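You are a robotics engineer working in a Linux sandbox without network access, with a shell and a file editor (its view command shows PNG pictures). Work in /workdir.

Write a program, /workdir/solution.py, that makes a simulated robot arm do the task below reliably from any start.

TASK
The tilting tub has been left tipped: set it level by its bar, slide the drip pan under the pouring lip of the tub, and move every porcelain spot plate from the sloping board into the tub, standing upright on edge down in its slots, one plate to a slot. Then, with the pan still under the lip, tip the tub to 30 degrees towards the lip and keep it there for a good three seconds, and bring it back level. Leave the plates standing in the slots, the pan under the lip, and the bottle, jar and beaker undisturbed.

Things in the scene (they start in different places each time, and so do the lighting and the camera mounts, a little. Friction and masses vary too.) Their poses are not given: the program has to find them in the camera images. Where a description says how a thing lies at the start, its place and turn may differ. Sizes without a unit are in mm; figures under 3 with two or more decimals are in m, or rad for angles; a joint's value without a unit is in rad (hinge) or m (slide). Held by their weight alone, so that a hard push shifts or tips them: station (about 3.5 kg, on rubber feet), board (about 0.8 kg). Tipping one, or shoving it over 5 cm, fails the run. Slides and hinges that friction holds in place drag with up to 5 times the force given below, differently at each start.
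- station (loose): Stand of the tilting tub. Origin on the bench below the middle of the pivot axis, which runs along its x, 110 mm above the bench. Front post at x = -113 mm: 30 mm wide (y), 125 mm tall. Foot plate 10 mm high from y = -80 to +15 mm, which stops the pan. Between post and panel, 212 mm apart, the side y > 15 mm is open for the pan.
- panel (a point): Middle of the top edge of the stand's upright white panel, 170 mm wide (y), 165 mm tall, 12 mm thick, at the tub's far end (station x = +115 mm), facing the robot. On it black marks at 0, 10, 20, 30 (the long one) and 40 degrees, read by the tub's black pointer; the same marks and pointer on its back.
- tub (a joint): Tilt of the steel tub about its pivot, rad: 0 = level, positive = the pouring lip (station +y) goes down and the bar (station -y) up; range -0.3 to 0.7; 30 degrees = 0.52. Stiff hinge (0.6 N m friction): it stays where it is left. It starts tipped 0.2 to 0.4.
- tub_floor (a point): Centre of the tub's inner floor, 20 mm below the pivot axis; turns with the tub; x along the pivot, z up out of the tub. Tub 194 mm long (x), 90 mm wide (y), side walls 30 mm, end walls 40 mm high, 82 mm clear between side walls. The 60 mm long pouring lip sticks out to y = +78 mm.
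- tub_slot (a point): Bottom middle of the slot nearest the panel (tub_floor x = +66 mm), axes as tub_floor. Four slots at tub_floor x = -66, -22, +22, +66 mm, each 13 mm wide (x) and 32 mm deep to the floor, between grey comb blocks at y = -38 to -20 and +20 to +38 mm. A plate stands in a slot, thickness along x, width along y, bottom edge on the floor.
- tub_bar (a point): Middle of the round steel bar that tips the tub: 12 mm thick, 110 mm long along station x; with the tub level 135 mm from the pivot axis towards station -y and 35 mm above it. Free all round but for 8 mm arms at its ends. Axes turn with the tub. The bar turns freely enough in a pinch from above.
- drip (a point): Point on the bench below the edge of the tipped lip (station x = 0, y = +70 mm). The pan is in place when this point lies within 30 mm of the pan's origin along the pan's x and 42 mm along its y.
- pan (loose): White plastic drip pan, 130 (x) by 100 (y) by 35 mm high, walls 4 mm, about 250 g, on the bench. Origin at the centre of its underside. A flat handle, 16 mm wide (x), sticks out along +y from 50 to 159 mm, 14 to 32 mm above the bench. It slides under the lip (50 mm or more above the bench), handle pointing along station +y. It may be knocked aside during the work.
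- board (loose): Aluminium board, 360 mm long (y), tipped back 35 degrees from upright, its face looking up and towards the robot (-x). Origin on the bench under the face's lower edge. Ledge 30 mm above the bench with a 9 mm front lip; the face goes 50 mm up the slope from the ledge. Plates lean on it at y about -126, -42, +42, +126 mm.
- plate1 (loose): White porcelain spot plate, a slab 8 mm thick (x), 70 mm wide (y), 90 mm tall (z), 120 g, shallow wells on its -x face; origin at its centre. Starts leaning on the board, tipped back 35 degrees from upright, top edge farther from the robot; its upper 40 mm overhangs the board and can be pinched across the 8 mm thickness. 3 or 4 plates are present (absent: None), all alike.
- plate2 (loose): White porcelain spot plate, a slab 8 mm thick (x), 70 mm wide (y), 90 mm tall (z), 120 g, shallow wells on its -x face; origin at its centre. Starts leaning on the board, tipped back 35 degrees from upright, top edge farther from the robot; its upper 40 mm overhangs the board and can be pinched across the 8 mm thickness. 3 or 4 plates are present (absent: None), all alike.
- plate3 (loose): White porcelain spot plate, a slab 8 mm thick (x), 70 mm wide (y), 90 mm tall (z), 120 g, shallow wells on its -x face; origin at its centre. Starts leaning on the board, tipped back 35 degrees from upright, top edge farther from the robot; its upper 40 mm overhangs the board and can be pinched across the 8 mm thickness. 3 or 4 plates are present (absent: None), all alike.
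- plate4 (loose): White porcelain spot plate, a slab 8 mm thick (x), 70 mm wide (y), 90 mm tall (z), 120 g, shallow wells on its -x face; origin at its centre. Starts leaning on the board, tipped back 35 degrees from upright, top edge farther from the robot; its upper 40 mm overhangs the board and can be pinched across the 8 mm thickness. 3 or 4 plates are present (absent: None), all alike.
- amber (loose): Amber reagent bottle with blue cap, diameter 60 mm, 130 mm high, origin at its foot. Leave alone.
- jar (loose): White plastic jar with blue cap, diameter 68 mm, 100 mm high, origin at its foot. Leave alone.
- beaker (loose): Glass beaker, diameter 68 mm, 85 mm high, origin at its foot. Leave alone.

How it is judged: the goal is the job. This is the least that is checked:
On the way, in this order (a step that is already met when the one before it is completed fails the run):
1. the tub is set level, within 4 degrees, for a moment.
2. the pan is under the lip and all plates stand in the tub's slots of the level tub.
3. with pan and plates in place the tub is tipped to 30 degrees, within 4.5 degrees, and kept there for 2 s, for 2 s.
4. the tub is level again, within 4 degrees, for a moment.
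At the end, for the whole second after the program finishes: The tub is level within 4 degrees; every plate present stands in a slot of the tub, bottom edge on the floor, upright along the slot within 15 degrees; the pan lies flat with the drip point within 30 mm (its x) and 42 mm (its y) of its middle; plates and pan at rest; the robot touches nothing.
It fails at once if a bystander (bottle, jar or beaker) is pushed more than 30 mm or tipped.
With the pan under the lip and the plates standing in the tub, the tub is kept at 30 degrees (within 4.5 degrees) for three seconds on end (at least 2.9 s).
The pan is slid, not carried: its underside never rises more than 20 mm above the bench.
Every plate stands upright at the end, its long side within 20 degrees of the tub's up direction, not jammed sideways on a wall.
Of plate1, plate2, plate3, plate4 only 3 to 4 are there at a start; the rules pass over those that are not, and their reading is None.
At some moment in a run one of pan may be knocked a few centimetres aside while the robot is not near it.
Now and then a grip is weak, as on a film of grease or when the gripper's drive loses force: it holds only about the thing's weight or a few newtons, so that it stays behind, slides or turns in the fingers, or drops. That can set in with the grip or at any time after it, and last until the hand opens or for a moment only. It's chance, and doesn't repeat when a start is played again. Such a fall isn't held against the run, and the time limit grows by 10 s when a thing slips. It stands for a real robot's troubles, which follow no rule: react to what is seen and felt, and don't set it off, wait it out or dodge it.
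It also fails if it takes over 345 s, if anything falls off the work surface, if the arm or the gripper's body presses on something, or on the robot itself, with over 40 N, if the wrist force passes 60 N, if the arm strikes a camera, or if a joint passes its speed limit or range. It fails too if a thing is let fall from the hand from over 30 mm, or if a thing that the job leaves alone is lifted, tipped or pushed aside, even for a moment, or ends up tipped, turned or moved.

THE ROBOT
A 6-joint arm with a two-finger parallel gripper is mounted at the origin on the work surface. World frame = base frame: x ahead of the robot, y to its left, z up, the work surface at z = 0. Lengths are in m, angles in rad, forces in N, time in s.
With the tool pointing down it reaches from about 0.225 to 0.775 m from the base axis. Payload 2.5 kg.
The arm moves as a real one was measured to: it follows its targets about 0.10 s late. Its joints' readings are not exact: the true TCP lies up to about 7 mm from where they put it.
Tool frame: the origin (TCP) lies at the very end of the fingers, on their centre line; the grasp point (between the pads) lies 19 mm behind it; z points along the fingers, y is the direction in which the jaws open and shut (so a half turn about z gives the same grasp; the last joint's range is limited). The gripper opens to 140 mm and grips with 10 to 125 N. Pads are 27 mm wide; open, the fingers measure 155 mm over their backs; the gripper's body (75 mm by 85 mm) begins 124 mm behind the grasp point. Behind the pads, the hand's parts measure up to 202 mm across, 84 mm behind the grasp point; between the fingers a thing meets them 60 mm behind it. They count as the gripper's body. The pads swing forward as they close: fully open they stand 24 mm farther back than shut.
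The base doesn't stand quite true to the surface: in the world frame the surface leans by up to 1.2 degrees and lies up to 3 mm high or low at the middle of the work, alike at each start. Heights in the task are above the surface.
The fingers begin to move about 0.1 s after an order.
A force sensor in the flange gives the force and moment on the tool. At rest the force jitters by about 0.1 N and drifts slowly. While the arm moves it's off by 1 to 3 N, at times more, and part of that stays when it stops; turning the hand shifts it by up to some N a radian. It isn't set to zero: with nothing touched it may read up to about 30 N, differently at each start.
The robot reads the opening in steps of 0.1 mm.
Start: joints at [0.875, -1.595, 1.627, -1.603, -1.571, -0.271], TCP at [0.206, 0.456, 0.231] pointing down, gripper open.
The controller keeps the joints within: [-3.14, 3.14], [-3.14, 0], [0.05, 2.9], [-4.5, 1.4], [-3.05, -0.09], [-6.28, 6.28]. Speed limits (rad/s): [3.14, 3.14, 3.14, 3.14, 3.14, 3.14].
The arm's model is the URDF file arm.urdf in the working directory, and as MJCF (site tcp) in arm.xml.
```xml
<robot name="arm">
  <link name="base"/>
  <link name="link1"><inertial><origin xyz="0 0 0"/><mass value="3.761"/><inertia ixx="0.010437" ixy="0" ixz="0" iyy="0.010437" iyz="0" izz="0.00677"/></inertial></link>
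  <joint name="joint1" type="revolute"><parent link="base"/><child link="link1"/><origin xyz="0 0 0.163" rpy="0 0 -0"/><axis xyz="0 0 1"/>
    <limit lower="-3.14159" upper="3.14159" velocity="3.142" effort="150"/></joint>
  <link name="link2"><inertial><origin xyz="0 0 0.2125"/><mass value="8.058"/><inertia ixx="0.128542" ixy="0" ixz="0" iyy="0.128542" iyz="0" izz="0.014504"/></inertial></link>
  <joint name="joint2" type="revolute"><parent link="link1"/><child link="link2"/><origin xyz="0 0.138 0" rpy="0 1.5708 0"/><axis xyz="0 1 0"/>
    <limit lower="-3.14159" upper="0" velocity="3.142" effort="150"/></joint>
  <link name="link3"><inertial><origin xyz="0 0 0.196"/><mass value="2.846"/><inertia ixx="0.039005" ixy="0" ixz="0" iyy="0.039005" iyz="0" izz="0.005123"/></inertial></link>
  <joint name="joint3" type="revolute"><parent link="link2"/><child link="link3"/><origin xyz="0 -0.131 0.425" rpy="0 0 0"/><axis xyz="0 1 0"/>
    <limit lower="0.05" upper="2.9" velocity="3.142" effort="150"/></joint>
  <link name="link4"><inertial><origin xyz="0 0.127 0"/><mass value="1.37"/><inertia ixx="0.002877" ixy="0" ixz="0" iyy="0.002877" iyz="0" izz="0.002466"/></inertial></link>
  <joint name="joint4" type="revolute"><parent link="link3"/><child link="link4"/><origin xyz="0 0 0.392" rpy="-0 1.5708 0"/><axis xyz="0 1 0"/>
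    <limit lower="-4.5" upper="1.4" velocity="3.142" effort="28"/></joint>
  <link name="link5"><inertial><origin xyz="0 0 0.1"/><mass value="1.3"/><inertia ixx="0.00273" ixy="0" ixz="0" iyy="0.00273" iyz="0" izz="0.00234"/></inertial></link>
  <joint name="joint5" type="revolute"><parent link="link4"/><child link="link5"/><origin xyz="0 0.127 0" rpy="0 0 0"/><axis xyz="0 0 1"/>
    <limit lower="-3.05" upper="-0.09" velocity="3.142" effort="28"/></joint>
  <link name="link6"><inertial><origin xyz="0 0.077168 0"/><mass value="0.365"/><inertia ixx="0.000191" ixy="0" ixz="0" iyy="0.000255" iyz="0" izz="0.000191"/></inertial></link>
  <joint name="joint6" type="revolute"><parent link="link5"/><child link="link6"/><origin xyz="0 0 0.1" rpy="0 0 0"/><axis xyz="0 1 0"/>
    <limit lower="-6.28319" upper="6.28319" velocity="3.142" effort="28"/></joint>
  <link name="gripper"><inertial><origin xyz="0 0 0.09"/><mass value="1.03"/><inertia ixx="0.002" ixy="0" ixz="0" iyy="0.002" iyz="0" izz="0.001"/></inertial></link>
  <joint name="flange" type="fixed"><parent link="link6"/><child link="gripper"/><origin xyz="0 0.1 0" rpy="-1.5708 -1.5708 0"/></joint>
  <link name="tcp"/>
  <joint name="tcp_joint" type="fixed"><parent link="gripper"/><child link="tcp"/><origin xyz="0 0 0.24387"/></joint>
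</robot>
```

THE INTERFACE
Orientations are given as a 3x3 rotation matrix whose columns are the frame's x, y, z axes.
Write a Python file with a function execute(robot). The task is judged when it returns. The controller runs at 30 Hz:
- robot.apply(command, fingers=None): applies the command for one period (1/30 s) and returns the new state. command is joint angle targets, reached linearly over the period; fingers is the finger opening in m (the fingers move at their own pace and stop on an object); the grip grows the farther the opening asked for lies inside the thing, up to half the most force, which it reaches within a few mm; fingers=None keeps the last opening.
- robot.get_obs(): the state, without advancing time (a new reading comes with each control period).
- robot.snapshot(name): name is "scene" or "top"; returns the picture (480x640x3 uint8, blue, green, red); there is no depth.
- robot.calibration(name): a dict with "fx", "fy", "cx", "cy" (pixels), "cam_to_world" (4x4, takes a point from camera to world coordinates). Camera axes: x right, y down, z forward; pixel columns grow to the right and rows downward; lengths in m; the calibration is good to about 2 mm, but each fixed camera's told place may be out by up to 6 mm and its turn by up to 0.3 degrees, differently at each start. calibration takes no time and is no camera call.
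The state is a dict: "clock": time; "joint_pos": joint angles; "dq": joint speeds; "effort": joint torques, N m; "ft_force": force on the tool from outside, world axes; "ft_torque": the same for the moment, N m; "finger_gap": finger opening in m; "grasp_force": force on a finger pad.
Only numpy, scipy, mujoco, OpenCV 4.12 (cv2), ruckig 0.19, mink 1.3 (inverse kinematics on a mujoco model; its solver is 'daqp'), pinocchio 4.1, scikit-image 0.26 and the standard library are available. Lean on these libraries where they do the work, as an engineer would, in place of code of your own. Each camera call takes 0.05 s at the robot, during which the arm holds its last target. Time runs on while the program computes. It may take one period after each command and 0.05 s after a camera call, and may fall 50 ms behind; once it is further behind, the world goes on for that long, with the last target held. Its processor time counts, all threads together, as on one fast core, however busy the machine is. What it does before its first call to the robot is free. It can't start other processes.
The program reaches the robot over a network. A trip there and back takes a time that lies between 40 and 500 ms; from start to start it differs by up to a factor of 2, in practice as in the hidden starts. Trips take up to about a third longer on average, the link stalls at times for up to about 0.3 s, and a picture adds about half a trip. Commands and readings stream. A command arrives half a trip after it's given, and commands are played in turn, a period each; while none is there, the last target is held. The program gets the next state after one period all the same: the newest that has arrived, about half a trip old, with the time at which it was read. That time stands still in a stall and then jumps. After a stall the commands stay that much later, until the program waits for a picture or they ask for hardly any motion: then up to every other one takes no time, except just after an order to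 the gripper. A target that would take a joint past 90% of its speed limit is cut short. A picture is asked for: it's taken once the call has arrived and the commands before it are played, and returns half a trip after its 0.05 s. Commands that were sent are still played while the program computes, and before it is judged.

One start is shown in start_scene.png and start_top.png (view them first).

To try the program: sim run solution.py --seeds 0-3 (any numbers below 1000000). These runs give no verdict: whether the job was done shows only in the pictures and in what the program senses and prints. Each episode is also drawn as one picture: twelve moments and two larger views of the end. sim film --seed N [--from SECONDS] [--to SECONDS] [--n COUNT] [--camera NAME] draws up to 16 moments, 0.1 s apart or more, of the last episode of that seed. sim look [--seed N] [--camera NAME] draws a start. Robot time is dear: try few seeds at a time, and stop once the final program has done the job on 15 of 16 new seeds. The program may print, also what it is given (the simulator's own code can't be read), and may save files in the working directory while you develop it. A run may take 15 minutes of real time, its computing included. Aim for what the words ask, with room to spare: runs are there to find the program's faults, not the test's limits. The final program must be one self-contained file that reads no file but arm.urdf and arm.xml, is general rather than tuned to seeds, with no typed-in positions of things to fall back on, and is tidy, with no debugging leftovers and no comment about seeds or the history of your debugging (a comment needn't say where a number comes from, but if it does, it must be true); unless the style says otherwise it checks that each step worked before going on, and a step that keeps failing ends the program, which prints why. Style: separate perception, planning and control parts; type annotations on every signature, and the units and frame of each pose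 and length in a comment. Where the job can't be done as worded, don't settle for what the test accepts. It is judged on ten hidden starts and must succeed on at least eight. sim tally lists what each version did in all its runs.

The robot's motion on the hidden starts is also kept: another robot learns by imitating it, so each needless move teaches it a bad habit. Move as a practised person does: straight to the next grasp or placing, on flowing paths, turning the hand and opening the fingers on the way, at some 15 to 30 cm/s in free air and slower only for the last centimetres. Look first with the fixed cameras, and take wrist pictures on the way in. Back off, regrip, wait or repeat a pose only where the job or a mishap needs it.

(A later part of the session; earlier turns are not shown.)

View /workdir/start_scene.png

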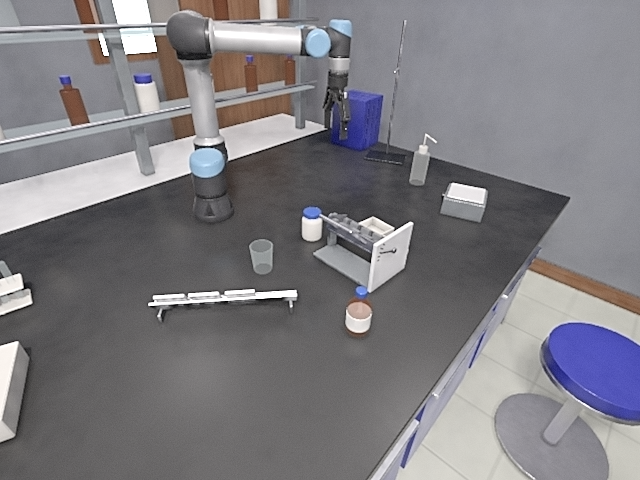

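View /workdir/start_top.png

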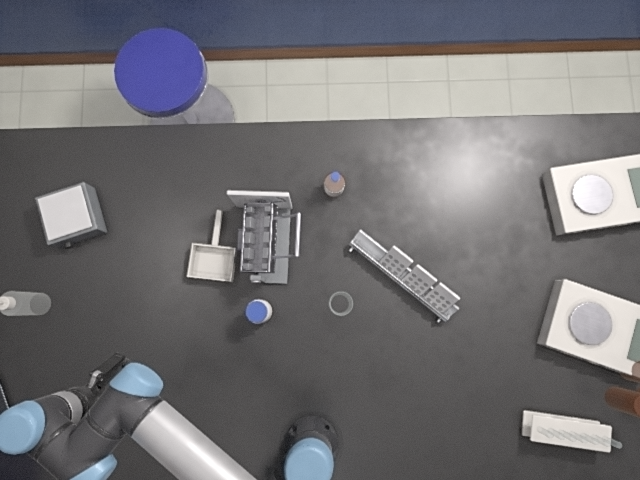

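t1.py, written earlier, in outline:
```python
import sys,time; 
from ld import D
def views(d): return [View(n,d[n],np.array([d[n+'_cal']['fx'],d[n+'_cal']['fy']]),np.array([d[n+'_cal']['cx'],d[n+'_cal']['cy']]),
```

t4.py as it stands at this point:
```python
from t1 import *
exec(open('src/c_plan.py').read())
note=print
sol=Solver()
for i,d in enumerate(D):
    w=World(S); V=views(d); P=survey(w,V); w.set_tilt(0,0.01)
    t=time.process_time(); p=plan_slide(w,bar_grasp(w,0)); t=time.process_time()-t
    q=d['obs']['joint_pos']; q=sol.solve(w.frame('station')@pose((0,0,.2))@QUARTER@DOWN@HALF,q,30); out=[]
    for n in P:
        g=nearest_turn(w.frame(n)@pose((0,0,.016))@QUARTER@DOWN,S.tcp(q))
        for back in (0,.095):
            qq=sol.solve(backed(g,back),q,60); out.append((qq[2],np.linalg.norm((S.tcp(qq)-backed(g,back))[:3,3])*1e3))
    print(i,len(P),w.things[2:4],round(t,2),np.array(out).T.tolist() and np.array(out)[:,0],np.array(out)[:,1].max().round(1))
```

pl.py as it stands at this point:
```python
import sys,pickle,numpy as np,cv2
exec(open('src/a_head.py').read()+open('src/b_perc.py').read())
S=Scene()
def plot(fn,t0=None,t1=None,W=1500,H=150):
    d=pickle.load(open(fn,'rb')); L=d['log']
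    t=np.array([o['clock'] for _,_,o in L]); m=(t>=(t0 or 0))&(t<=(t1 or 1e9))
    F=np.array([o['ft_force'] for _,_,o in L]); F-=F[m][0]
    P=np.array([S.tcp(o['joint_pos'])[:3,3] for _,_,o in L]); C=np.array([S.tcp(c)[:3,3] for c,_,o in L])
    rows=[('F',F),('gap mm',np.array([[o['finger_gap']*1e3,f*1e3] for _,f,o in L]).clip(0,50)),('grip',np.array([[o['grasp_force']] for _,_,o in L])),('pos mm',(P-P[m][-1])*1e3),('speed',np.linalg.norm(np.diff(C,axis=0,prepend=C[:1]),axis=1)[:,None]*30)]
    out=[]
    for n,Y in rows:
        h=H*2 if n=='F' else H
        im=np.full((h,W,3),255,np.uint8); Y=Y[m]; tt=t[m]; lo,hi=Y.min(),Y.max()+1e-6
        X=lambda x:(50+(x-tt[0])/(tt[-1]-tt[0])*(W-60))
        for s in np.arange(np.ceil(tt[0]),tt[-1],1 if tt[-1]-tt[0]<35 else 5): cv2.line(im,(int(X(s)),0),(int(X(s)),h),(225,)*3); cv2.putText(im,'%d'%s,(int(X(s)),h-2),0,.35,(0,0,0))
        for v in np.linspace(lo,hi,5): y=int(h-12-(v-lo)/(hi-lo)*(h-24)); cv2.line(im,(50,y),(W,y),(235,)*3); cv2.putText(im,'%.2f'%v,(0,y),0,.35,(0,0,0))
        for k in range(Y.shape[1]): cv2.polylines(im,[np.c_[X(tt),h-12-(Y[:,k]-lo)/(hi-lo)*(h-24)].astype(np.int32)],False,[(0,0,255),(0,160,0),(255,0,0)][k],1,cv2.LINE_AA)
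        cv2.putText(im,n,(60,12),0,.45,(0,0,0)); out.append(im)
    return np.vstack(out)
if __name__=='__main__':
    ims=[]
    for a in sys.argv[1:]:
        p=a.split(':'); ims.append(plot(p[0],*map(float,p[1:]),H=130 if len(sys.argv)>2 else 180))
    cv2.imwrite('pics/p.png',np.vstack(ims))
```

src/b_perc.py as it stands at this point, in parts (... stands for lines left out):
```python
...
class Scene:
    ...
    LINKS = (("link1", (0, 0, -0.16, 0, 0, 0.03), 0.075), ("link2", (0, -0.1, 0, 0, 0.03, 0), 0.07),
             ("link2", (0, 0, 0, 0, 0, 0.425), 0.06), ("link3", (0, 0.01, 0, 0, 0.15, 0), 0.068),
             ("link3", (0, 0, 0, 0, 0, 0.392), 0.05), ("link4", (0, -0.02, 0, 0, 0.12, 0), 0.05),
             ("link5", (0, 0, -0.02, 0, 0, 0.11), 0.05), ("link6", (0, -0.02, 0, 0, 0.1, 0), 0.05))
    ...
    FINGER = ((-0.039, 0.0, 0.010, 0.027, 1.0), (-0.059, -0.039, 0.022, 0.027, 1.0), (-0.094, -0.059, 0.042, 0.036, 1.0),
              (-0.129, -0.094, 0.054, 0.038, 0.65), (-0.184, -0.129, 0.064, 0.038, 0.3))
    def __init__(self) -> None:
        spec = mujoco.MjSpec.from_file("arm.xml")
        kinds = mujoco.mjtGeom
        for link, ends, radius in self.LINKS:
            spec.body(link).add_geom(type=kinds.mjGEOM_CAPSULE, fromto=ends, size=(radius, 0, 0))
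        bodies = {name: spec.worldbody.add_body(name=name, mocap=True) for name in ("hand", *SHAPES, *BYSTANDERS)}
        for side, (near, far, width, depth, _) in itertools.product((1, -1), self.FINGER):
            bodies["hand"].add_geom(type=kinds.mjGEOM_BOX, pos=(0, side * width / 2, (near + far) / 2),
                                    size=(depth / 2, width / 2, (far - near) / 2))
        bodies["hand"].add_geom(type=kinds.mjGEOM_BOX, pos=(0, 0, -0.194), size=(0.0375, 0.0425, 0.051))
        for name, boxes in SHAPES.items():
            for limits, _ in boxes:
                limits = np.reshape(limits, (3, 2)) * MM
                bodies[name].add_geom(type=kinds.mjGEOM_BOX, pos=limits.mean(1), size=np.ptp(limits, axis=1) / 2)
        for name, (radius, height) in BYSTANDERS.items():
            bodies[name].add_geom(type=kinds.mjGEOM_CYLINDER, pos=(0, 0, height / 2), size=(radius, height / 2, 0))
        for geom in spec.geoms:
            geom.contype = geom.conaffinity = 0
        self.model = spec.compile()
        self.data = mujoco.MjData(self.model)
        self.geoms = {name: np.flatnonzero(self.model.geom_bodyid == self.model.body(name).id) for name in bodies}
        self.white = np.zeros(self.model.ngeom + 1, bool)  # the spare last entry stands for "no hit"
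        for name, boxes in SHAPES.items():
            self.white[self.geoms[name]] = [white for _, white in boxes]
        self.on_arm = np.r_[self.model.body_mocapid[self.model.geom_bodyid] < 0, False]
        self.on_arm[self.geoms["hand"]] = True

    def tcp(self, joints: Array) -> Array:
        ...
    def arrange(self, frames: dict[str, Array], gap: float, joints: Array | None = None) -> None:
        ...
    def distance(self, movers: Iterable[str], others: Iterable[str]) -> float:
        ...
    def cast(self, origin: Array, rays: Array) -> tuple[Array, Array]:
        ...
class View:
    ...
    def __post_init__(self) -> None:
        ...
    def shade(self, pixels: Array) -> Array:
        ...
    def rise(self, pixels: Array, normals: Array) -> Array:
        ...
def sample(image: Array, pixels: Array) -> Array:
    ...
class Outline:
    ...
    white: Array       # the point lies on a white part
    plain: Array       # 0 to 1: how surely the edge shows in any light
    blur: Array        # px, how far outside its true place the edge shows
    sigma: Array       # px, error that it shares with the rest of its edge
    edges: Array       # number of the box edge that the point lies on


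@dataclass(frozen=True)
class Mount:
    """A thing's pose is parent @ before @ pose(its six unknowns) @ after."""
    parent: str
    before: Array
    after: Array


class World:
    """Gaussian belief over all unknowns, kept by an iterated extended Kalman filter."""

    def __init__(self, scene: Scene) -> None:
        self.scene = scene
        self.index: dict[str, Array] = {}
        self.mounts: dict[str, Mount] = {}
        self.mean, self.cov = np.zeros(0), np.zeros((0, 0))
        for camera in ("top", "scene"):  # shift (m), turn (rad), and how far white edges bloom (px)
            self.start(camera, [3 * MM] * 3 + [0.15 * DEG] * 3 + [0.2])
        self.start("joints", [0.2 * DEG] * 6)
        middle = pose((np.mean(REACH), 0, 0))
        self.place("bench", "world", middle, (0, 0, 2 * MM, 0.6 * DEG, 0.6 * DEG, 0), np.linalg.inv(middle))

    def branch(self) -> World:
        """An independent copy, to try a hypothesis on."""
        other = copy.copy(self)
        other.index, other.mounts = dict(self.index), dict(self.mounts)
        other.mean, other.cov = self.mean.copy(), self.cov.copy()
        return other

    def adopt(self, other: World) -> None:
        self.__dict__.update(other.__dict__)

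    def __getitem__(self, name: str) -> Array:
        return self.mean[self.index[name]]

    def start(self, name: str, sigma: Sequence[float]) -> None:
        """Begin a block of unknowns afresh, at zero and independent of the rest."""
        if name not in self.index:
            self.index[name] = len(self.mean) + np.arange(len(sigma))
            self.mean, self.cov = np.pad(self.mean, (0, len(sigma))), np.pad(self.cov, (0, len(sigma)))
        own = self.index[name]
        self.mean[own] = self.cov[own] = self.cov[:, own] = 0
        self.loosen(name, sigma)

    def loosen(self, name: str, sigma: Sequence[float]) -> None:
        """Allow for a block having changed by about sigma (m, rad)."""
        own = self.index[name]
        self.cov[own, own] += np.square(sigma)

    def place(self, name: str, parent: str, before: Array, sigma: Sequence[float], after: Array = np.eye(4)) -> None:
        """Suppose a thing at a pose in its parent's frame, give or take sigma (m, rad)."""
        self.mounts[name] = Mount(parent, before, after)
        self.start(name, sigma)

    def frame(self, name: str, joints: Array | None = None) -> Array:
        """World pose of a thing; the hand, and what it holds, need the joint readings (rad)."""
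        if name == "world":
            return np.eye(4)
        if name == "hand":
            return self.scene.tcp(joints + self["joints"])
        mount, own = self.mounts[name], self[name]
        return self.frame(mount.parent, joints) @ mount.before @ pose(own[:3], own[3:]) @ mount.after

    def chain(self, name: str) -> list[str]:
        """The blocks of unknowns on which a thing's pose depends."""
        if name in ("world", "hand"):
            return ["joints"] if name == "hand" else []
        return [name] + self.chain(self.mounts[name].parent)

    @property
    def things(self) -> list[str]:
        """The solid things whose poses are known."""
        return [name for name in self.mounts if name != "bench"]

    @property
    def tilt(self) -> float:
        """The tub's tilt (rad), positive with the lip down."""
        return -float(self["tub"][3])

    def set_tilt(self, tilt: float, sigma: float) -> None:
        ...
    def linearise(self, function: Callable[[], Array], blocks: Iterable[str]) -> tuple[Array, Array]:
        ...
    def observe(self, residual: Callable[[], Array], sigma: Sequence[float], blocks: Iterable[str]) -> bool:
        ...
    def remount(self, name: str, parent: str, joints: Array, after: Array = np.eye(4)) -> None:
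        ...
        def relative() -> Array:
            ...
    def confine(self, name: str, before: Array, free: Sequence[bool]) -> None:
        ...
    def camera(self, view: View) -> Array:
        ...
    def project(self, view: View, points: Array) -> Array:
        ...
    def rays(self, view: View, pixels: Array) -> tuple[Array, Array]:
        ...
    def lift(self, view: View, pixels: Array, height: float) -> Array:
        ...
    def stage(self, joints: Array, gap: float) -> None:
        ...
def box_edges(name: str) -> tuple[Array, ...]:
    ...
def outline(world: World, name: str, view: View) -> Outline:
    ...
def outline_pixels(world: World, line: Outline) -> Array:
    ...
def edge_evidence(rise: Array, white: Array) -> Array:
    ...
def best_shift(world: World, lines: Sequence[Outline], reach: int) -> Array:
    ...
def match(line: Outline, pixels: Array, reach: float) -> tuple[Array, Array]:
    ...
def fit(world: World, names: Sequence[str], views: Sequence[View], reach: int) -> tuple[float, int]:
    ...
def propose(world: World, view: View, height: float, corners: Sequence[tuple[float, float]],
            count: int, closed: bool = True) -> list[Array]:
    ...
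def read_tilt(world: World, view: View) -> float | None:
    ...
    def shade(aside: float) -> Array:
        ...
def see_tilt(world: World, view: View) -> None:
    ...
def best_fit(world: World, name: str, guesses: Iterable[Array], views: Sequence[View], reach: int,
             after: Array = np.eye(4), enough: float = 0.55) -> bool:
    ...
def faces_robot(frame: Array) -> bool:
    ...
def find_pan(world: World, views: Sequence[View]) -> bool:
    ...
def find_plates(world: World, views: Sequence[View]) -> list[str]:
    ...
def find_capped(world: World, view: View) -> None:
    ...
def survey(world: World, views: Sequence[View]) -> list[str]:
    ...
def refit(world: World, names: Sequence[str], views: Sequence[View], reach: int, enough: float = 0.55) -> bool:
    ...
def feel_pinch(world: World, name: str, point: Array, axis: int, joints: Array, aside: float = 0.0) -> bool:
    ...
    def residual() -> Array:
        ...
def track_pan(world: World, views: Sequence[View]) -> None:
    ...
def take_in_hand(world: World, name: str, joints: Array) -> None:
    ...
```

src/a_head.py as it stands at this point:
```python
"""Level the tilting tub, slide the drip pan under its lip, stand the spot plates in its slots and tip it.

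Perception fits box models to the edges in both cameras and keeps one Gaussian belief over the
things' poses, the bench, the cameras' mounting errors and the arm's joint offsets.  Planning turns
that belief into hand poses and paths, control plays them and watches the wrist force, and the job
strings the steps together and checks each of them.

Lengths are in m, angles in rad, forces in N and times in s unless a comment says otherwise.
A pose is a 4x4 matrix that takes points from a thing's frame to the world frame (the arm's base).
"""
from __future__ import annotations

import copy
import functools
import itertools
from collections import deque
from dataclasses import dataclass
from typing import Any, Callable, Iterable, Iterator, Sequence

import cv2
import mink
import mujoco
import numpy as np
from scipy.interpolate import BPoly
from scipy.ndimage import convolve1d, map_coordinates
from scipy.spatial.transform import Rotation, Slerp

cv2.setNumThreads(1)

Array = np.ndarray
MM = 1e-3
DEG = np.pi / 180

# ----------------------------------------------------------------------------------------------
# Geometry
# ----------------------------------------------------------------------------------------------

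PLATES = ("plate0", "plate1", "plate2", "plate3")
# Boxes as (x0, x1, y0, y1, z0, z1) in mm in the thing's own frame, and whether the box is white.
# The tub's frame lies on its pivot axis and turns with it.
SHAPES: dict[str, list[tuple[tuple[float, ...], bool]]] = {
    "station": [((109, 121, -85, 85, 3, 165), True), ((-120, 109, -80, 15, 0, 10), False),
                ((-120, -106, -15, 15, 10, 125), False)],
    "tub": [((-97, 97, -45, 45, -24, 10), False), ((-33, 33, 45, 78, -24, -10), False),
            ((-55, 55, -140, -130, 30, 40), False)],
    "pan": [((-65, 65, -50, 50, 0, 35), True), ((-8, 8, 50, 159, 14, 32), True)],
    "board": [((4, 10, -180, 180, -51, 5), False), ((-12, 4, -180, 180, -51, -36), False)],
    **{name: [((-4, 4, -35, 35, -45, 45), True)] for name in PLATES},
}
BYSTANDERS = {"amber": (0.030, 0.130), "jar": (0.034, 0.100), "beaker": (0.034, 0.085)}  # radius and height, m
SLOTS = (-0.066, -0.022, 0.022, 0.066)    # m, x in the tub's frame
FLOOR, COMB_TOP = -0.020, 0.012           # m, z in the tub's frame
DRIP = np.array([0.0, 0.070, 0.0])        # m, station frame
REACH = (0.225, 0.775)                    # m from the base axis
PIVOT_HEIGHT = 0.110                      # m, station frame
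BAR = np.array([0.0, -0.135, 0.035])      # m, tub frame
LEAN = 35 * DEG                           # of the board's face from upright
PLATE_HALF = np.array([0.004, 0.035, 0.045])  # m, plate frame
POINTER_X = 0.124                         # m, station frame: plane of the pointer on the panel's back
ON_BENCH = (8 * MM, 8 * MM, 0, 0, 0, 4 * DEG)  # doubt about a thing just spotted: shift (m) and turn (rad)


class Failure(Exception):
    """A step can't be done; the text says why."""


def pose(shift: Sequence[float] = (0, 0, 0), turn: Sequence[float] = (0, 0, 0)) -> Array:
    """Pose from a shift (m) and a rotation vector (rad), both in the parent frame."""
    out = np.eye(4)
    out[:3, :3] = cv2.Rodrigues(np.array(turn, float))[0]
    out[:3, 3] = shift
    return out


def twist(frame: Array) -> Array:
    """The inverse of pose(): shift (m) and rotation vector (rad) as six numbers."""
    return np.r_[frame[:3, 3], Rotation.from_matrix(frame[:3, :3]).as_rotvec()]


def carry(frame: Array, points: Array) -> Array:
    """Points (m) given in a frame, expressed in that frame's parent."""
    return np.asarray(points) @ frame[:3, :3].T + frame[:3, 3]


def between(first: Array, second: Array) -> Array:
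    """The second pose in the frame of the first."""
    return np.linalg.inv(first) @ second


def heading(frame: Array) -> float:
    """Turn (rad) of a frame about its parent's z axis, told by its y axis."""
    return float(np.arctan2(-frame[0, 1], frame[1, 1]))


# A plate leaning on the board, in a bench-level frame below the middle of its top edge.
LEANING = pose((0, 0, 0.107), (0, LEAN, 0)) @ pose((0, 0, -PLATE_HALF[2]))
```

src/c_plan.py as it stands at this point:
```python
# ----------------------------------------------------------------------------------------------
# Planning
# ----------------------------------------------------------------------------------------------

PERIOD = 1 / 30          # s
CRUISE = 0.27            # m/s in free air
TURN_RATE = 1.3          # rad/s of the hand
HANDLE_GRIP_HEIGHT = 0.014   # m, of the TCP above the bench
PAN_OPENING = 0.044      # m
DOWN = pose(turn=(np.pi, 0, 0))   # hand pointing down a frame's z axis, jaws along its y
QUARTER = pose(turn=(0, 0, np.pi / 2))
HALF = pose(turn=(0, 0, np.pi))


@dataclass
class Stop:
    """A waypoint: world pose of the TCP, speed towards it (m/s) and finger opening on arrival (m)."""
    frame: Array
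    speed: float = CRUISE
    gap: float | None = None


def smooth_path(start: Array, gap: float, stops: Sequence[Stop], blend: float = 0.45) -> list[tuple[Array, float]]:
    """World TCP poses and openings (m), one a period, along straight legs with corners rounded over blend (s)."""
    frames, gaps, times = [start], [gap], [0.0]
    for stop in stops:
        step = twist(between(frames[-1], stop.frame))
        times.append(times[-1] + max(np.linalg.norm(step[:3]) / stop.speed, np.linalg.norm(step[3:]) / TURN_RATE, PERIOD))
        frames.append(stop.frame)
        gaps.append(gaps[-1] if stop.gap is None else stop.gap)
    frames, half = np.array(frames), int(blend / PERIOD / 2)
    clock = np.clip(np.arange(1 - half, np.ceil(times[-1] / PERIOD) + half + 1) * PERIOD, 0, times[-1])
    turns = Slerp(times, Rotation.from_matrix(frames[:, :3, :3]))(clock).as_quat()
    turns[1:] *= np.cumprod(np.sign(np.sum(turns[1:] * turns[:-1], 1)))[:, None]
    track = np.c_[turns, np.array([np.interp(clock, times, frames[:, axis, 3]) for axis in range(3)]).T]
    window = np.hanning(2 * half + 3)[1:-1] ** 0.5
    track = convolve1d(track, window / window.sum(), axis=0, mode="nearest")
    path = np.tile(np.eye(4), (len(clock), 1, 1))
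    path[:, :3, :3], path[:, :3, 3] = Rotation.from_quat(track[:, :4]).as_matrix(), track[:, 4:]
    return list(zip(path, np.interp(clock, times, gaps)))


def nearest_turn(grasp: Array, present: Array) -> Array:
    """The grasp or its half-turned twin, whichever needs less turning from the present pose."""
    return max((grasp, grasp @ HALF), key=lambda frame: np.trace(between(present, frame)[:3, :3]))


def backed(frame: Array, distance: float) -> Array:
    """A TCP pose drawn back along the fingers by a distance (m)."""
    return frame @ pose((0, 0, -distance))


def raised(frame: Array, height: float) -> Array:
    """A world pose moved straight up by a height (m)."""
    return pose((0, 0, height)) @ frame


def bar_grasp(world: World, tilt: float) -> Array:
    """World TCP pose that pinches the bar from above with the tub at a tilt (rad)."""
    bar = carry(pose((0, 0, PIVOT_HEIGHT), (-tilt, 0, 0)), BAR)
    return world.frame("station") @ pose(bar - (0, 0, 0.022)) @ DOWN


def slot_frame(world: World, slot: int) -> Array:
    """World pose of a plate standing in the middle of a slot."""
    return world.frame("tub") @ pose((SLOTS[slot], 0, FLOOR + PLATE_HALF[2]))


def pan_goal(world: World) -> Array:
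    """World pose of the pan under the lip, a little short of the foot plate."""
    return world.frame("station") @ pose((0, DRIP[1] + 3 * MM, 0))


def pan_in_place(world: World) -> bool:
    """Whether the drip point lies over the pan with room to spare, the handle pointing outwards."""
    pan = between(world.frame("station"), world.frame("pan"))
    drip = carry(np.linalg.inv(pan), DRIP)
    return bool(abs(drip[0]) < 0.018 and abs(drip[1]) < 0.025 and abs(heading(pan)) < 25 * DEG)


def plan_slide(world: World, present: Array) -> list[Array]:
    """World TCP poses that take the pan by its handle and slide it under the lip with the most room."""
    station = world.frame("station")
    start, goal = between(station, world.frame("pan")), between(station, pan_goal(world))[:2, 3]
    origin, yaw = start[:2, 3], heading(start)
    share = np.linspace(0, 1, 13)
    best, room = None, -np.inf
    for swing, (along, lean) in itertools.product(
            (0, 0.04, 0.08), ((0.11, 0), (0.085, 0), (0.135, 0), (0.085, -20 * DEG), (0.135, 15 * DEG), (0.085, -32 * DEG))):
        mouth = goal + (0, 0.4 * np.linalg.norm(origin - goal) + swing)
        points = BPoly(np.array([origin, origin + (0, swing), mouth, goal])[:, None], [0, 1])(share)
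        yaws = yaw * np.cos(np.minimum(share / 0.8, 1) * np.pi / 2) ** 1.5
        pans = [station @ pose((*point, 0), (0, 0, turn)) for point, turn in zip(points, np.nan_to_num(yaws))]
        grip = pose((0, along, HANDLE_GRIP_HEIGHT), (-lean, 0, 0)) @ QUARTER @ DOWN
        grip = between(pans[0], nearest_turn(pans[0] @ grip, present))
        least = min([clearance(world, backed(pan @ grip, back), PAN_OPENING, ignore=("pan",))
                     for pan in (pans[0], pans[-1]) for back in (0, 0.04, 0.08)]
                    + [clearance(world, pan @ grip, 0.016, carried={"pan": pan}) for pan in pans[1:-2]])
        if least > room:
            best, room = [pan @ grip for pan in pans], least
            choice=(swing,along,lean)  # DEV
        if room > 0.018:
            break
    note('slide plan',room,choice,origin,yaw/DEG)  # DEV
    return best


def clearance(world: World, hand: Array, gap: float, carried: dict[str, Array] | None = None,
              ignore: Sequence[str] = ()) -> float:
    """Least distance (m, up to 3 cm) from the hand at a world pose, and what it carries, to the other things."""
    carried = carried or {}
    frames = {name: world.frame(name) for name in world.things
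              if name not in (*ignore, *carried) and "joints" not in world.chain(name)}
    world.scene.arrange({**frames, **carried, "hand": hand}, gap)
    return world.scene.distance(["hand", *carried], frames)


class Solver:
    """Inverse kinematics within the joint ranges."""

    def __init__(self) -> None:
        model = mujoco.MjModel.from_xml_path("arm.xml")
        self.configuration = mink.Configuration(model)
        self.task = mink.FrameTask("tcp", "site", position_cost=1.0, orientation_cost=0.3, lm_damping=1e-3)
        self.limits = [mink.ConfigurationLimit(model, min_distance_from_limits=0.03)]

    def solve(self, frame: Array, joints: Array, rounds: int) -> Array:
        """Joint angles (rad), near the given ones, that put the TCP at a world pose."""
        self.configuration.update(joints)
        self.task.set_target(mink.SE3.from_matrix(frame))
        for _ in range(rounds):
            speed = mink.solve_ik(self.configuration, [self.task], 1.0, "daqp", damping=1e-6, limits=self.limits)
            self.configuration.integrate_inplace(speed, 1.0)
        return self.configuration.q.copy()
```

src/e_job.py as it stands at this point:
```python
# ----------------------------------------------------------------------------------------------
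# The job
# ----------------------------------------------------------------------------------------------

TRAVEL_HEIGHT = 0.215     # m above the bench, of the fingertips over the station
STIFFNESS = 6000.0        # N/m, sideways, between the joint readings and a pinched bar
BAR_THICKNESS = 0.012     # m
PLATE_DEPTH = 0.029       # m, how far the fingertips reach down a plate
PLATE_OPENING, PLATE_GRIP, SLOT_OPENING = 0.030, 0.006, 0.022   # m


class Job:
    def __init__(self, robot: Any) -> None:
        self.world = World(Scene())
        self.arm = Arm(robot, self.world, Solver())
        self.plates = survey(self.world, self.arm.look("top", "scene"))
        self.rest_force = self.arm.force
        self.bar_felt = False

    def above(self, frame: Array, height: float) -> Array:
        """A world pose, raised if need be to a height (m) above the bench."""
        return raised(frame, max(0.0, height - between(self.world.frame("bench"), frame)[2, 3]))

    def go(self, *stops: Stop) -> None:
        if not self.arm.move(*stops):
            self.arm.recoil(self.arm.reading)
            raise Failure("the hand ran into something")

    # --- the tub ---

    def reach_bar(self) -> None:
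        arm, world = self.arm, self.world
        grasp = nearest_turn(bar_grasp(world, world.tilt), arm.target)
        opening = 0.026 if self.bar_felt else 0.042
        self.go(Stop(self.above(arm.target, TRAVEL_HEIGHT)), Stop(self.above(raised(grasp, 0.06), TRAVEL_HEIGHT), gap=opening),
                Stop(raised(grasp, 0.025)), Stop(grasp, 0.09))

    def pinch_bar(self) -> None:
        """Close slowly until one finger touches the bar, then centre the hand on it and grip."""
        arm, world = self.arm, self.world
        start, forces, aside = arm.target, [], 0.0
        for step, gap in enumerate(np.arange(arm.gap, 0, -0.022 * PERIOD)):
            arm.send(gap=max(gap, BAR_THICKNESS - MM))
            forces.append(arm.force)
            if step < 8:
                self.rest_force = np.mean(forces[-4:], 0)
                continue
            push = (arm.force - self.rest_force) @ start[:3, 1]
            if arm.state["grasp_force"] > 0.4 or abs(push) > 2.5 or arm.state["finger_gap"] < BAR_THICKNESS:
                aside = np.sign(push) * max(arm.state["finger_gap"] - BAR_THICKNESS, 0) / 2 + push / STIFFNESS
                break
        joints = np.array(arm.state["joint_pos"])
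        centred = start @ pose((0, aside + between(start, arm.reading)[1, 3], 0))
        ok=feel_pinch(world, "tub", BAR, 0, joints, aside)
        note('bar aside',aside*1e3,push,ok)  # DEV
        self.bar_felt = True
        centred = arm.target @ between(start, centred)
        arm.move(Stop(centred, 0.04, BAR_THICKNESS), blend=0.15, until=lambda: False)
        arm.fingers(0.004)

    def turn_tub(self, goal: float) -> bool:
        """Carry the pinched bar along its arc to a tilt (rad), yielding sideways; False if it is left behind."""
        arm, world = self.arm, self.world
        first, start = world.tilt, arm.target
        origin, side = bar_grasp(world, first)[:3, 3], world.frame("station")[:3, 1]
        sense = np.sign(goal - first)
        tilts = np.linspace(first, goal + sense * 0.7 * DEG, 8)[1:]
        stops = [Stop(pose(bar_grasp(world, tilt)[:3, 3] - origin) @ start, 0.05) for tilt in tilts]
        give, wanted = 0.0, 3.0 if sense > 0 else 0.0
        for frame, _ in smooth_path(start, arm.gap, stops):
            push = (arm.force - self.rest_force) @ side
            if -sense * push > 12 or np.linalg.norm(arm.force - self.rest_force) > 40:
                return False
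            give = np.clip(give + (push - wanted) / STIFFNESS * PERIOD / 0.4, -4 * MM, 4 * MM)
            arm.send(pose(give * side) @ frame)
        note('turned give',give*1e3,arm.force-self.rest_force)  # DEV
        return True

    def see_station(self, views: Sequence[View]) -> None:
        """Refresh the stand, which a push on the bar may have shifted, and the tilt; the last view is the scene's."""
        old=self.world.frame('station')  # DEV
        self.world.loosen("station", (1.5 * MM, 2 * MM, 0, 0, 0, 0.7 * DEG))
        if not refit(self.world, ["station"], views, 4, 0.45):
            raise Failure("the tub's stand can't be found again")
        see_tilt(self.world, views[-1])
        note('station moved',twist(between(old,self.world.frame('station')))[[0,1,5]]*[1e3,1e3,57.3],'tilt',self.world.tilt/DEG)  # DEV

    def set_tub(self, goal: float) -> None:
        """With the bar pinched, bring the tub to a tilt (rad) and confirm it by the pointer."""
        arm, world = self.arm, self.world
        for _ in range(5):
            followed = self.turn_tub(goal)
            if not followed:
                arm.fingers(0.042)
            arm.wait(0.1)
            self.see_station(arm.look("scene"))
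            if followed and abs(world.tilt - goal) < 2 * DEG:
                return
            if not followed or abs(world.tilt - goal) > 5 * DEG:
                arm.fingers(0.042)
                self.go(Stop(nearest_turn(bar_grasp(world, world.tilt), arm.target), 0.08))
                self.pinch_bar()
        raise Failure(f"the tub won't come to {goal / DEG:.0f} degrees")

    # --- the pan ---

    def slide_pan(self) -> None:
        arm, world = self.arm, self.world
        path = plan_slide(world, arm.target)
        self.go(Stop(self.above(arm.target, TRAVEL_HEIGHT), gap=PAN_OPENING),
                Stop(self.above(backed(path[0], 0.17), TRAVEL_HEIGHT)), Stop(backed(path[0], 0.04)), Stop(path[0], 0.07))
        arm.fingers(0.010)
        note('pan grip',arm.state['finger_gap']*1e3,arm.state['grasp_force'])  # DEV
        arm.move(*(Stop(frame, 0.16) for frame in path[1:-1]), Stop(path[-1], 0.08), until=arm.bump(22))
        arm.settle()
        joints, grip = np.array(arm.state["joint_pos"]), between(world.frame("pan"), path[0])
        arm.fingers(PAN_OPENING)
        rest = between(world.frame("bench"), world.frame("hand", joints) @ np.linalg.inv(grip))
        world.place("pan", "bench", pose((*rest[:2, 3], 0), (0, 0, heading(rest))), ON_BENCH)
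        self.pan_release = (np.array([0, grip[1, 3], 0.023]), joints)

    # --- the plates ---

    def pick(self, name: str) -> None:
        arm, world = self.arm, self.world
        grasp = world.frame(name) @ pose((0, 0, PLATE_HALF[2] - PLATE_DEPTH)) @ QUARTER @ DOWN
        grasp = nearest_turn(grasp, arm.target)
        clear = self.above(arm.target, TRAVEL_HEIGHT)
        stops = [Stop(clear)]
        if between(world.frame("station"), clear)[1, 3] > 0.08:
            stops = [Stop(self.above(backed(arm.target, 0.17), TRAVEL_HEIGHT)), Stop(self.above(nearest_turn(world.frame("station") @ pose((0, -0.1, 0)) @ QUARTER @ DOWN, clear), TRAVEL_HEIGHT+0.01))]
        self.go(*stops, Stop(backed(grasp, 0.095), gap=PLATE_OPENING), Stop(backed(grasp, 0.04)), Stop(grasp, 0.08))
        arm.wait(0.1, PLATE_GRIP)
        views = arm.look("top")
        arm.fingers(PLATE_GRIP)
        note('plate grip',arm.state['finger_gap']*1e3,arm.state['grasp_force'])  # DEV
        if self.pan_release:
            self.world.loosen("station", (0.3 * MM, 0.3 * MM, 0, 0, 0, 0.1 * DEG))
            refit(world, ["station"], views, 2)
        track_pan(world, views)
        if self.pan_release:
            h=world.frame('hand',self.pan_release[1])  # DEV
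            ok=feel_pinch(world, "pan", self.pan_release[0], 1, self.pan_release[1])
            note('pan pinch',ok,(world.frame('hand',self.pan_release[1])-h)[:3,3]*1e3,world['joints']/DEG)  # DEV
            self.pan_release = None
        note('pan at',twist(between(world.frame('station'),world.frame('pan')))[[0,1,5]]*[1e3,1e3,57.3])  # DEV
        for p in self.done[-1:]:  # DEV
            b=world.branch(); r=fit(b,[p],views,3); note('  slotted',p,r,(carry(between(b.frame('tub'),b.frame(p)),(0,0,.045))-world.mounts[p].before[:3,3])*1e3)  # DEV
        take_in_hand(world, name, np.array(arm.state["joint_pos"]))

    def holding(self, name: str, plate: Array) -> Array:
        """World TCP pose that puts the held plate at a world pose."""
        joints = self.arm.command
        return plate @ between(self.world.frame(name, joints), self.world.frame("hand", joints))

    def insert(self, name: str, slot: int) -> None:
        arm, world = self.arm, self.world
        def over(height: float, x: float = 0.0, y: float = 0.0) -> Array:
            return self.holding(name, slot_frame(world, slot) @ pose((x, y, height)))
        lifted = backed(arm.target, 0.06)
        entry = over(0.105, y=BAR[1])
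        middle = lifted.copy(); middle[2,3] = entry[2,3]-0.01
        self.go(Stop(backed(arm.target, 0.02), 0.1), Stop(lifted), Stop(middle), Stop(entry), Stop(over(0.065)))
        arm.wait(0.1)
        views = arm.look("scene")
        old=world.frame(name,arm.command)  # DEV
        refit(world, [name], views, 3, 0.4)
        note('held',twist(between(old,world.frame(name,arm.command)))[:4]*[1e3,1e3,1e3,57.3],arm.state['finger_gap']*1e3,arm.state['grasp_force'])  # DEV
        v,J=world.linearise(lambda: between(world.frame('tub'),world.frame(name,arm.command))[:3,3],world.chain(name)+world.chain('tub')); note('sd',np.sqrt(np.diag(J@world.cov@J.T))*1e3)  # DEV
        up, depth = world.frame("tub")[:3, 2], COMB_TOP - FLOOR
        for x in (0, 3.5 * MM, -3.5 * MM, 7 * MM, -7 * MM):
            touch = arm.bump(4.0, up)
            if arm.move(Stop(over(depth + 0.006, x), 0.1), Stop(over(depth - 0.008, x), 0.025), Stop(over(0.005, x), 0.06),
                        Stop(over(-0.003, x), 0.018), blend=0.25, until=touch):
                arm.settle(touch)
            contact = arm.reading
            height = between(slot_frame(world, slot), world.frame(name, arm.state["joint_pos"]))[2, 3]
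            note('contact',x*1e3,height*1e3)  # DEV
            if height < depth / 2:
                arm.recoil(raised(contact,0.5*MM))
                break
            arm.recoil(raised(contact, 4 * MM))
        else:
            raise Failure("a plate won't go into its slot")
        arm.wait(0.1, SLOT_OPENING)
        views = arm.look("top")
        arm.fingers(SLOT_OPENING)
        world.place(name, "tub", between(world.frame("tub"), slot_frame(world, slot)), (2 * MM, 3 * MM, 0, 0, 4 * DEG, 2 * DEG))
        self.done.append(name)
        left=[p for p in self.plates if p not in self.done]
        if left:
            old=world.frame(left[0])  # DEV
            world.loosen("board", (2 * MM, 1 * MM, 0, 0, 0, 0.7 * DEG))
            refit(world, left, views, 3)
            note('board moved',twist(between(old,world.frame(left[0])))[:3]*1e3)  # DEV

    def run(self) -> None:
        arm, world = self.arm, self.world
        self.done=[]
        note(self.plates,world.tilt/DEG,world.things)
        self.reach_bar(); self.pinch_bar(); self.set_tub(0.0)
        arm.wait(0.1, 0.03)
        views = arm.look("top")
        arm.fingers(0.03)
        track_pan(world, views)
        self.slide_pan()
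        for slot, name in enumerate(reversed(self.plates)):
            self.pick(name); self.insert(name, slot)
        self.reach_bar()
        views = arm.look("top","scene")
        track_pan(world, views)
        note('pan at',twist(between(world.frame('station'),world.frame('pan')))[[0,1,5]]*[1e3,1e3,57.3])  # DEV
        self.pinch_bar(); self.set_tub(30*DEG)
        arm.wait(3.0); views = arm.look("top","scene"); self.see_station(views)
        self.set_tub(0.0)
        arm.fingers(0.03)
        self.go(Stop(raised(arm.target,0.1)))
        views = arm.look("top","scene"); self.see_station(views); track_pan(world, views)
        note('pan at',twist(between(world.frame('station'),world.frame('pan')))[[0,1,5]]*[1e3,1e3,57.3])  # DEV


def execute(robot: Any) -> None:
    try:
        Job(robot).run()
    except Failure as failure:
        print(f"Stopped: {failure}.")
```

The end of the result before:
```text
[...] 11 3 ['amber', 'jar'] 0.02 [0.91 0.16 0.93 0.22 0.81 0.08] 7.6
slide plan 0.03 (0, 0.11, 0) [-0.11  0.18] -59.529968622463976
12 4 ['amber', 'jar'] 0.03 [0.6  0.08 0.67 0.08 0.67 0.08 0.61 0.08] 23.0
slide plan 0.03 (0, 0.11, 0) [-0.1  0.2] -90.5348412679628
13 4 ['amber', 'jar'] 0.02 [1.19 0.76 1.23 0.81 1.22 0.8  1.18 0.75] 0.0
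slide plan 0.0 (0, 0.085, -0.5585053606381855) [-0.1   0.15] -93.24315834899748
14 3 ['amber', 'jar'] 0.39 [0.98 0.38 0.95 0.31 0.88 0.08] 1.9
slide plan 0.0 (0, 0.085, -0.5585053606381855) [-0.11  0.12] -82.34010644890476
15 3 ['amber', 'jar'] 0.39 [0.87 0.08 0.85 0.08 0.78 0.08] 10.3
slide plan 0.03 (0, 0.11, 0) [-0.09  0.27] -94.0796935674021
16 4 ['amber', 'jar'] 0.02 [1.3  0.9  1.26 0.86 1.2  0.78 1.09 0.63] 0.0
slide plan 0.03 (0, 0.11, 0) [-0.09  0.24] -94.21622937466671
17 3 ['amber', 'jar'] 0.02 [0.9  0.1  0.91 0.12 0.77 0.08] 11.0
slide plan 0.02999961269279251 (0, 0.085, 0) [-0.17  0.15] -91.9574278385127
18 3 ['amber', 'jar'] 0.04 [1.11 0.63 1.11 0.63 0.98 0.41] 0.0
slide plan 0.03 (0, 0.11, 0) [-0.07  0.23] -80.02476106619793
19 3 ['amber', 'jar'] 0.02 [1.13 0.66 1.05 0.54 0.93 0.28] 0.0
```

```bash
cd /workdir; cat > t5.py <<'E'
from t1 import *
exec(open('src/c_plan.py').read())
note=print
def dist(self,movers,others):
    r=[]
    for m in movers:
      for o in others:
        for a in self.geoms[m]:
          for b in self.geoms[o]:
            r.append((mujoco.mj_geomDistance(self.model,self.data,a,b,0.03,None),m,int(a-self.geoms[m][0]),o,int(b-self.geoms[o][0])))
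    r=min(r); LOG.append(r); return r[0]
Scene.distance=dist
for i in (14,15):
    LOG=[]
    w=World(S); V=views(D[i]); P=survey(w,V); w.set_tilt(0,0.01); print(between(w.frame('station'),w.frame('jar'))[:2,3])
    p=plan_slide(w,bar_grasp(w,0))
    for k in range(18):
        L=LOG[16*k:16*k+16]; j=min(range(16),key=lambda j:L[j]); print(k,j,L[j],np.array([l[0]*1e3 for l in L]).round().astype(int))
E
export OMP_NUM_THREADS=1 OPENBLAS_NUM_THREADS=1; python t5.py
```

```text
[-0.22  0.04]
slide plan 0.0 (0, 0.085, -0.5585053606381855) [-0.1   0.15] -93.24315834899748
0 0 (-0.00334967283906103, 'hand', 2, 'tub', 1) [-3 13 29 30 30 30  9 15 27 30 30 30 30 30 30 30]
1 0 (-0.0019353335922418827, 'hand', 2, 'tub', 1) [-2 13 30 30 30 30 10 14 22 30 30 30 30 30 30 30]
2 0 (-0.0038055853311457833, 'hand', 2, 'tub', 1) [-4  0 28 30 30 30  0 17 30 30 30 30 30 30 30 30]
3 0 (-0.0005180186936424452, 'hand', 2, 'tub', 1) [-1 13 30 27 28 30  9 11 14 19 28 30 30 30 30 30]
4 0 (-0.000491201566029721, 'hand', 2, 'tub', 1) [ 0 16 17 30 30 30  0  7 30 30 30 30 30 30 30 30]
5 3 (0.0, 'hand', 3, 'tub', 1) [ 7 23 30  0  4  9 16 12 14 12 13 16 16 16 16  0]
6 0 (-0.00334967283906103, 'hand', 2, 'tub', 1) [-3 13 29 30 30 30 16 30 30 30 30 30 30 30 30 30]
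7 0 (-0.0019353335922418827, 'hand', 2, 'tub', 1) [-2 13 30 30 30 30 17 29 30 30 30 30 30 30 30 30]
8 0 (-0.0038055853311457833, 'hand', 2, 'tub', 1) [-4  0 28 30 30 30 16 30 30 30 30 30 30 30 30 30]
9 0 (-0.0005180186936424452, 'hand', 2, 'tub', 1) [-1 13 30 27 28 30 17 27 30 30 30 30 30 30 30 30]
10 0 (-0.000491201566029721, 'hand', 2, 'tub', 1) [ 0 16 17 30 30 30 12 23 30 30 30 30 30 30 30 30]
11 3 (0.0, 'hand', 3, 'tub', 1) [ 7 23 30  0  4  9 22 28 30 30 30 30 30 30 29 19]
12 0 (-0.00334967283906103, 'hand', 2, 'tub', 1) [-3 13 29 30 30 30 25 30 30 30 30 30 30 30 30 30]
13 0 (-0.0019353335922418827, 'hand', 2, 'tub', 1) [-2 13 30 30 30 30 25 30 30 30 30 30 30 30 30 30]
14 0 (-0.0038055853311457833, 'hand', 2, 'tub', 1) [-4  0 28 30 30 30 25 30 30 30 30 30 30 30 30 30]
15 0 (-0.0005180186936424452, 'hand', 2, 'tub', 1) [-1 13 30 27 28 30 26 30 30 30 30 30 30 30 30 30]
16 0 (-0.000491201566029721, 'hand', 2, 'tub', 1) [ 0 16 17 30 30 30 15 30 30 30 30 30 30 30 30 30]
17 3 (0.0, 'hand', 3, 'tub', 1) [ 7 23 30  0  4  9 29 30 30 30 30 30 30 30 30 30]
[-0.22 -0.08]
slide plan 0.0 (0, 0.085, -0.5585053606381855) [-0.11  0.12] -82.34010644873736
0 0 (-0.012422856606442071, 'hand', 2, 'tub', 1) [-12   8  20  30  30  30   4   9  19  20  19  20  25  30  30  28]
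1 0 (-0.01485334004811984, 'hand', 2, 'tub', 1) [-15   5  17  30  30  30   1   7  12  20  19  20  25  30  30  28]
2 0 (-0.009090544738096718, 'hand', 2, 'tub', 1) [-9 11 23 30 30 30  8 13 23 20 19 20 25 30 30 28]
3 0 (-0.0048355938769311674, 'hand', 2, 'tub', 1) [-5  7 18 27 28 30  1  4  0  5 17 20 25 30 30 28]
4 0 (-0.004360031534847535, 'hand', 2, 'tub', 1) [-4 14 21 30 30 30 11 17 23 20 19 20 25 30 30 28]
5 7 (0.0, 'hand', 3, 'tub', 0) [ 3  6 12  0  4  0  7  0  0  0  0  0  0 15 15 15]
6 0 (-0.012422856606442071, 'hand', 2, 'tub', 1) [-12   8  20  30  30  30   9  22  30  30  30  30  30  30  30  30]
7 0 (-0.01485334004811984, 'hand', 2, 'tub', 1) [-15   5  17  30  30  30   8  16  30  30  30  30  30  30  30  30]
8 0 (-0.009090544738096718, 'hand', 2, 'tub', 1) [-9 11 23 30 30 30 12 28 30 30 30 30 30 30 30 30]
9 0 (-0.0048355938769311674, 'hand', 2, 'tub', 1) [-5  7 18 27 28 30  8 13 21 30 30 30 30 30 30 30]
10 0 (-0.004360031534847535, 'hand', 2, 'tub', 1) [-4 14 21 30 30 30 16 30 30 30 30 30 30 30 30 30]
11 3 (0.0, 'hand', 4, 'tub', 0) [ 3  6 12  0  4  0 12 14 21 22 23 27 29 29 26 18]
12 0 (-0.012422856606442071, 'hand', 2, 'tub', 1) [-12   8  20  30  30  30  16  30  30  30  30  30  30  30  30  30]
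13 0 (-0.01485334004811984, 'hand', 2, 'tub', 1) [-15   5  17  30  30  30  13  30  30  30  30  30  30  30  30  30]
14 0 (-0.009090544738096718, 'hand', 2, 'tub', 1) [-9 11 23 30 30 30 19 30 30 30 30 30 30 30 30 30]
15 0 (-0.0048355938769311674, 'hand', 2, 'tub', 1) [-5  7 18 27 28 30 12 29 30 30 30 30 30 30 30 30]
16 0 (-0.004360031534847535, 'hand', 2, 'tub', 1) [-4 14 21 30 30 30 23 30 30 30 30 30 30 30 30 30]
17 3 (0.0, 'hand', 4, 'tub', 0) [ 3  6 12  0  4  0 20 29 30 30 30 30 30 30 30 30]
```

```bash
cd /workdir; python - <<'E'
s=open('src/b_perc.py').read()
s=s.replace('type=kinds.mjGEOM_CYLINDER, pos=(0, 0, height / 2), size=(radius, height / 2, 0))','type=kinds.mjGEOM_CAPSULE, fromto=(0, 0, 0, 0, 0, height - radius / 2), size=(radius, 0, 0))')
s=s.replace('''        self.model = spec.compile()
''','''        spec.option.disableflags |= mujoco.mjtDisableBit.mjDSBL_NATIVECCD  # box distances by the box collider
        self.model = spec.compile()
''')
open('src/b_perc.py','w').write(s)
s=open('src/a_head.py').read()
s=s.replace('(-33, 33, 45, 78, -24, -10)','(-33, 33, 45, 78, -20, 10)')
open('src/a_head.py','w').write(s)
s=open('src/c_plan.py').read()
a=s.index('def plan_slide'); b=s.index('def clearance')
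s=s[:a]+'''@dataclass(frozen=True)
class PanGrip:
    """A pinch across the pan's x at a point (m, pan frame) where it is so thick (m), the hand leaning to its +y (rad)."""
    x: float
    y: float
    thickness: float
    lean: float

    @property
    def frame(self) -> Array:
        """TCP pose in the pan's frame."""
        return pose((self.x, self.y, 0.014 + 0.014 * abs(np.sin(self.lean))), (-self.lean, 0, 0)) @ QUARTER @ DOWN

    @property
    def opening(self) -> float:
        return self.thickness + 0.022


# The handle where there is room for the hand, else a side wall.
PAN_GRIPS = (PanGrip(0, 0.11, 0.016, 0), PanGrip(0, 0.085, 0.016, 0), PanGrip(0, 0.135, 0.016, 0),
             PanGrip(-0.063, 0.024, 0.004, 18 * DEG), PanGrip(0.063, 0.024, 0.004, 18 * DEG),
             PanGrip(0, 0.135, 0.016, 18 * DEG))


def plan_slide(world: World, present: Array) -> tuple[PanGrip, list[Array]]:
    """A grip and the world TCP poses that slide the pan under the lip, turning it on the way, with room to spare."""
    station = world.frame("station")
    start, goal = between(station, world.frame("pan")), between(station, pan_goal(world))[:2, 3]
    origin, share, plans = start[:2, 3], np.linspace(0, 1, 13), []
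    yaws = heading(start) * np.cos(np.minimum(share / 0.8, 1) * 1.57) ** 1.5
    for grip, swing in itertools.product(PAN_GRIPS, (0, 0.04, 0.08)):
        mouth = goal + (0, 0.4 * np.linalg.norm(origin - goal) + swing)
        points = BPoly(np.array([origin, origin + (0, swing), mouth, goal])[:, None], [0, 1])(share)
        pans = [station @ pose((*point, 0), (0, 0, yaw)) for point, yaw in zip(points, yaws)]
        hand = between(pans[0], nearest_turn(pans[0] @ grip.frame, present))
        room = min([clearance(world, backed(pan @ hand, back), grip.opening, ignore=("pan",))
                    for pan in (pans[0], pans[-1]) for back in (0, 0.04, 0.08)]
                   + [clearance(world, pan @ hand, grip.thickness, carried={"pan": pan}) for pan in pans[1:-3]])
        plans.append((room, grip, [pan @ hand for pan in pans]))
        if room > 0.014:
            break
    note('slide plan',max(plans, key=lambda plan: plan[0])[:2],swing,origin,heading(start)/DEG)  # DEV
    return max(plans, key=lambda plan: plan[0])[1:]


@dataclass
class Pick:
    """World TCP poses for taking a leaning plate: on the way in, the grasp, and on the way out."""
    approach: list[Array]
    grasp: Array
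    leave: list[Array]


def plan_pick(world: World, solver: Solver, name: str, joints: Array) -> Pick:
    """Pinch a leaning plate's top, the hand swung sideways if the arm would else be at full stretch."""
    plate, present, plans = world.frame(name), world.frame("hand", joints), []

    def straighter(frame: Array, angle: float) -> Array:
        return frame @ pose(turn=-angle * frame[:3, :3].T @ plate[:3, 1])
    for swing in (0, 12 * DEG, -12 * DEG, 24 * DEG, -24 * DEG):
        depth = PLATE_DEPTH - 0.010 * abs(np.sin(swing))
        grasp = nearest_turn(plate @ pose((0, 0, PLATE_HALF[2] - depth), (swing, 0, 0)) @ QUARTER @ DOWN, present)
        mouth, free = (pose(distance * plate[:3, 2]) @ grasp for distance in (0.04, 0.012))
        pick = Pick([straighter(raised(mouth, 0.045), 18 * DEG), straighter(mouth, 7 * DEG)], grasp,
                    [free, straighter(raised(free, 0.05), 10 * DEG)])
        elbow = min(solver.solve(frame, joints, 12)[2] for frame in (pick.approach[1], *pick.leave))
        plans.append((elbow, pick))
        if elbow > 0.45:
            break
    note('pick plan',len(plans),[round(p[0],2) for p in plans])  # DEV
    return max(plans, key=lambda plan: plan[0])[1]


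'''+s[b:]
s=s.replace('''HANDLE_GRIP_HEIGHT = 0.014   # m, of the TCP above the bench
PAN_OPENING = 0.044      # m
''','''PLATE_DEPTH = 0.029      # m, how far the fingertips reach down a plate
''')
open('src/c_plan.py','w').write(s)
s=open('src/e_job.py').read()
s=s.replace('PLATE_DEPTH = 0.029       # m, how far the fingertips reach down a plate\n','')
s=s.replace('path = plan_slide','grip, path = plan_slide').replace('PAN_OPENING','grip.opening').replace('arm.fingers(0.010)','arm.fingers(max(grip.thickness - 0.006, 0))')
s=s.replace('joints, grip = np.array','joints, held = np.array').replace('np.linalg.inv(grip)','np.linalg.inv(held)').replace('np.array([0, grip[1, 3], 0.023])','np.array([grip.x, grip.y, 0.023])')
a=s.index('        grasp = world.frame(name) @ pose'); b=s.index('        clear = self.above')
s=s[:a]+'        self.plan = pick = plan_pick(world, arm.solver, name, arm.command)\n'+s[b:]
s=s.replace('Stop(backed(grasp, 0.095), gap=PLATE_OPENING), Stop(backed(grasp, 0.04)), Stop(grasp, 0.08))','Stop(pick.approach[0], gap=PLATE_OPENING), Stop(pick.approach[1], 0.18), Stop(pick.grasp, 0.07))')
a=s.index('        lifted = backed'); b=s.index('        arm.wait(0.1)\n        views = arm.look("scene")')
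s=s[:a]+'''        entry = over(0.105, y=BAR[1])
        free, lifted = (frame @ between(self.plan.grasp, arm.target) for frame in self.plan.leave)
        middle = lifted @ pose(turn=0.35 * twist(between(lifted, entry))[3:])
        middle[:3, 3] = *(0.8 * lifted[:2, 3] + 0.2 * entry[:2, 3]), entry[2, 3] - 0.035
        self.go(Stop(free, 0.05), Stop(lifted, 0.18), Stop(middle), Stop(entry), Stop(over(0.065)))
'''+s[b:]
open('src/e_job.py','w').write(s)
E
cat > t4.py <<'E'
from t1 import *
exec(open('src/c_plan.py').read())
note=print
sol=Solver()
for i,d in enumerate(D):
    w=World(S); V=views(d); P=survey(w,V); w.set_tilt(0,0.01)
    t=time.process_time(); p=plan_slide(w,bar_grasp(w,0)); t=time.process_time()-t
    q=d['obs']['joint_pos']; q=sol.solve(w.frame('station')@pose((0,0,.2))@QUARTER@DOWN@HALF,q,30); out=[]
    t2=time.process_time()
    for n in P[::3]: plan_pick(w,sol,n,q)
    print(i,len(P),round(t,2),round(time.process_time()-t2,2))
E
export OMP_NUM_THREADS=1 OPENBLAS_NUM_THREADS=1; python t4.py | sed 's/np.float64//g'
```

```text
Traceback (most recent call last):
  File "/workdir/t4.py", line 2, in <module>
    exec(open('src/c_plan.py').read())
    ~~~~^^^^^^^^^^^^^^^^^^^^^^^^^^^^^^
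  File "<string>", line 133, in <module>
NameError: name 'Solver' is not defined
```

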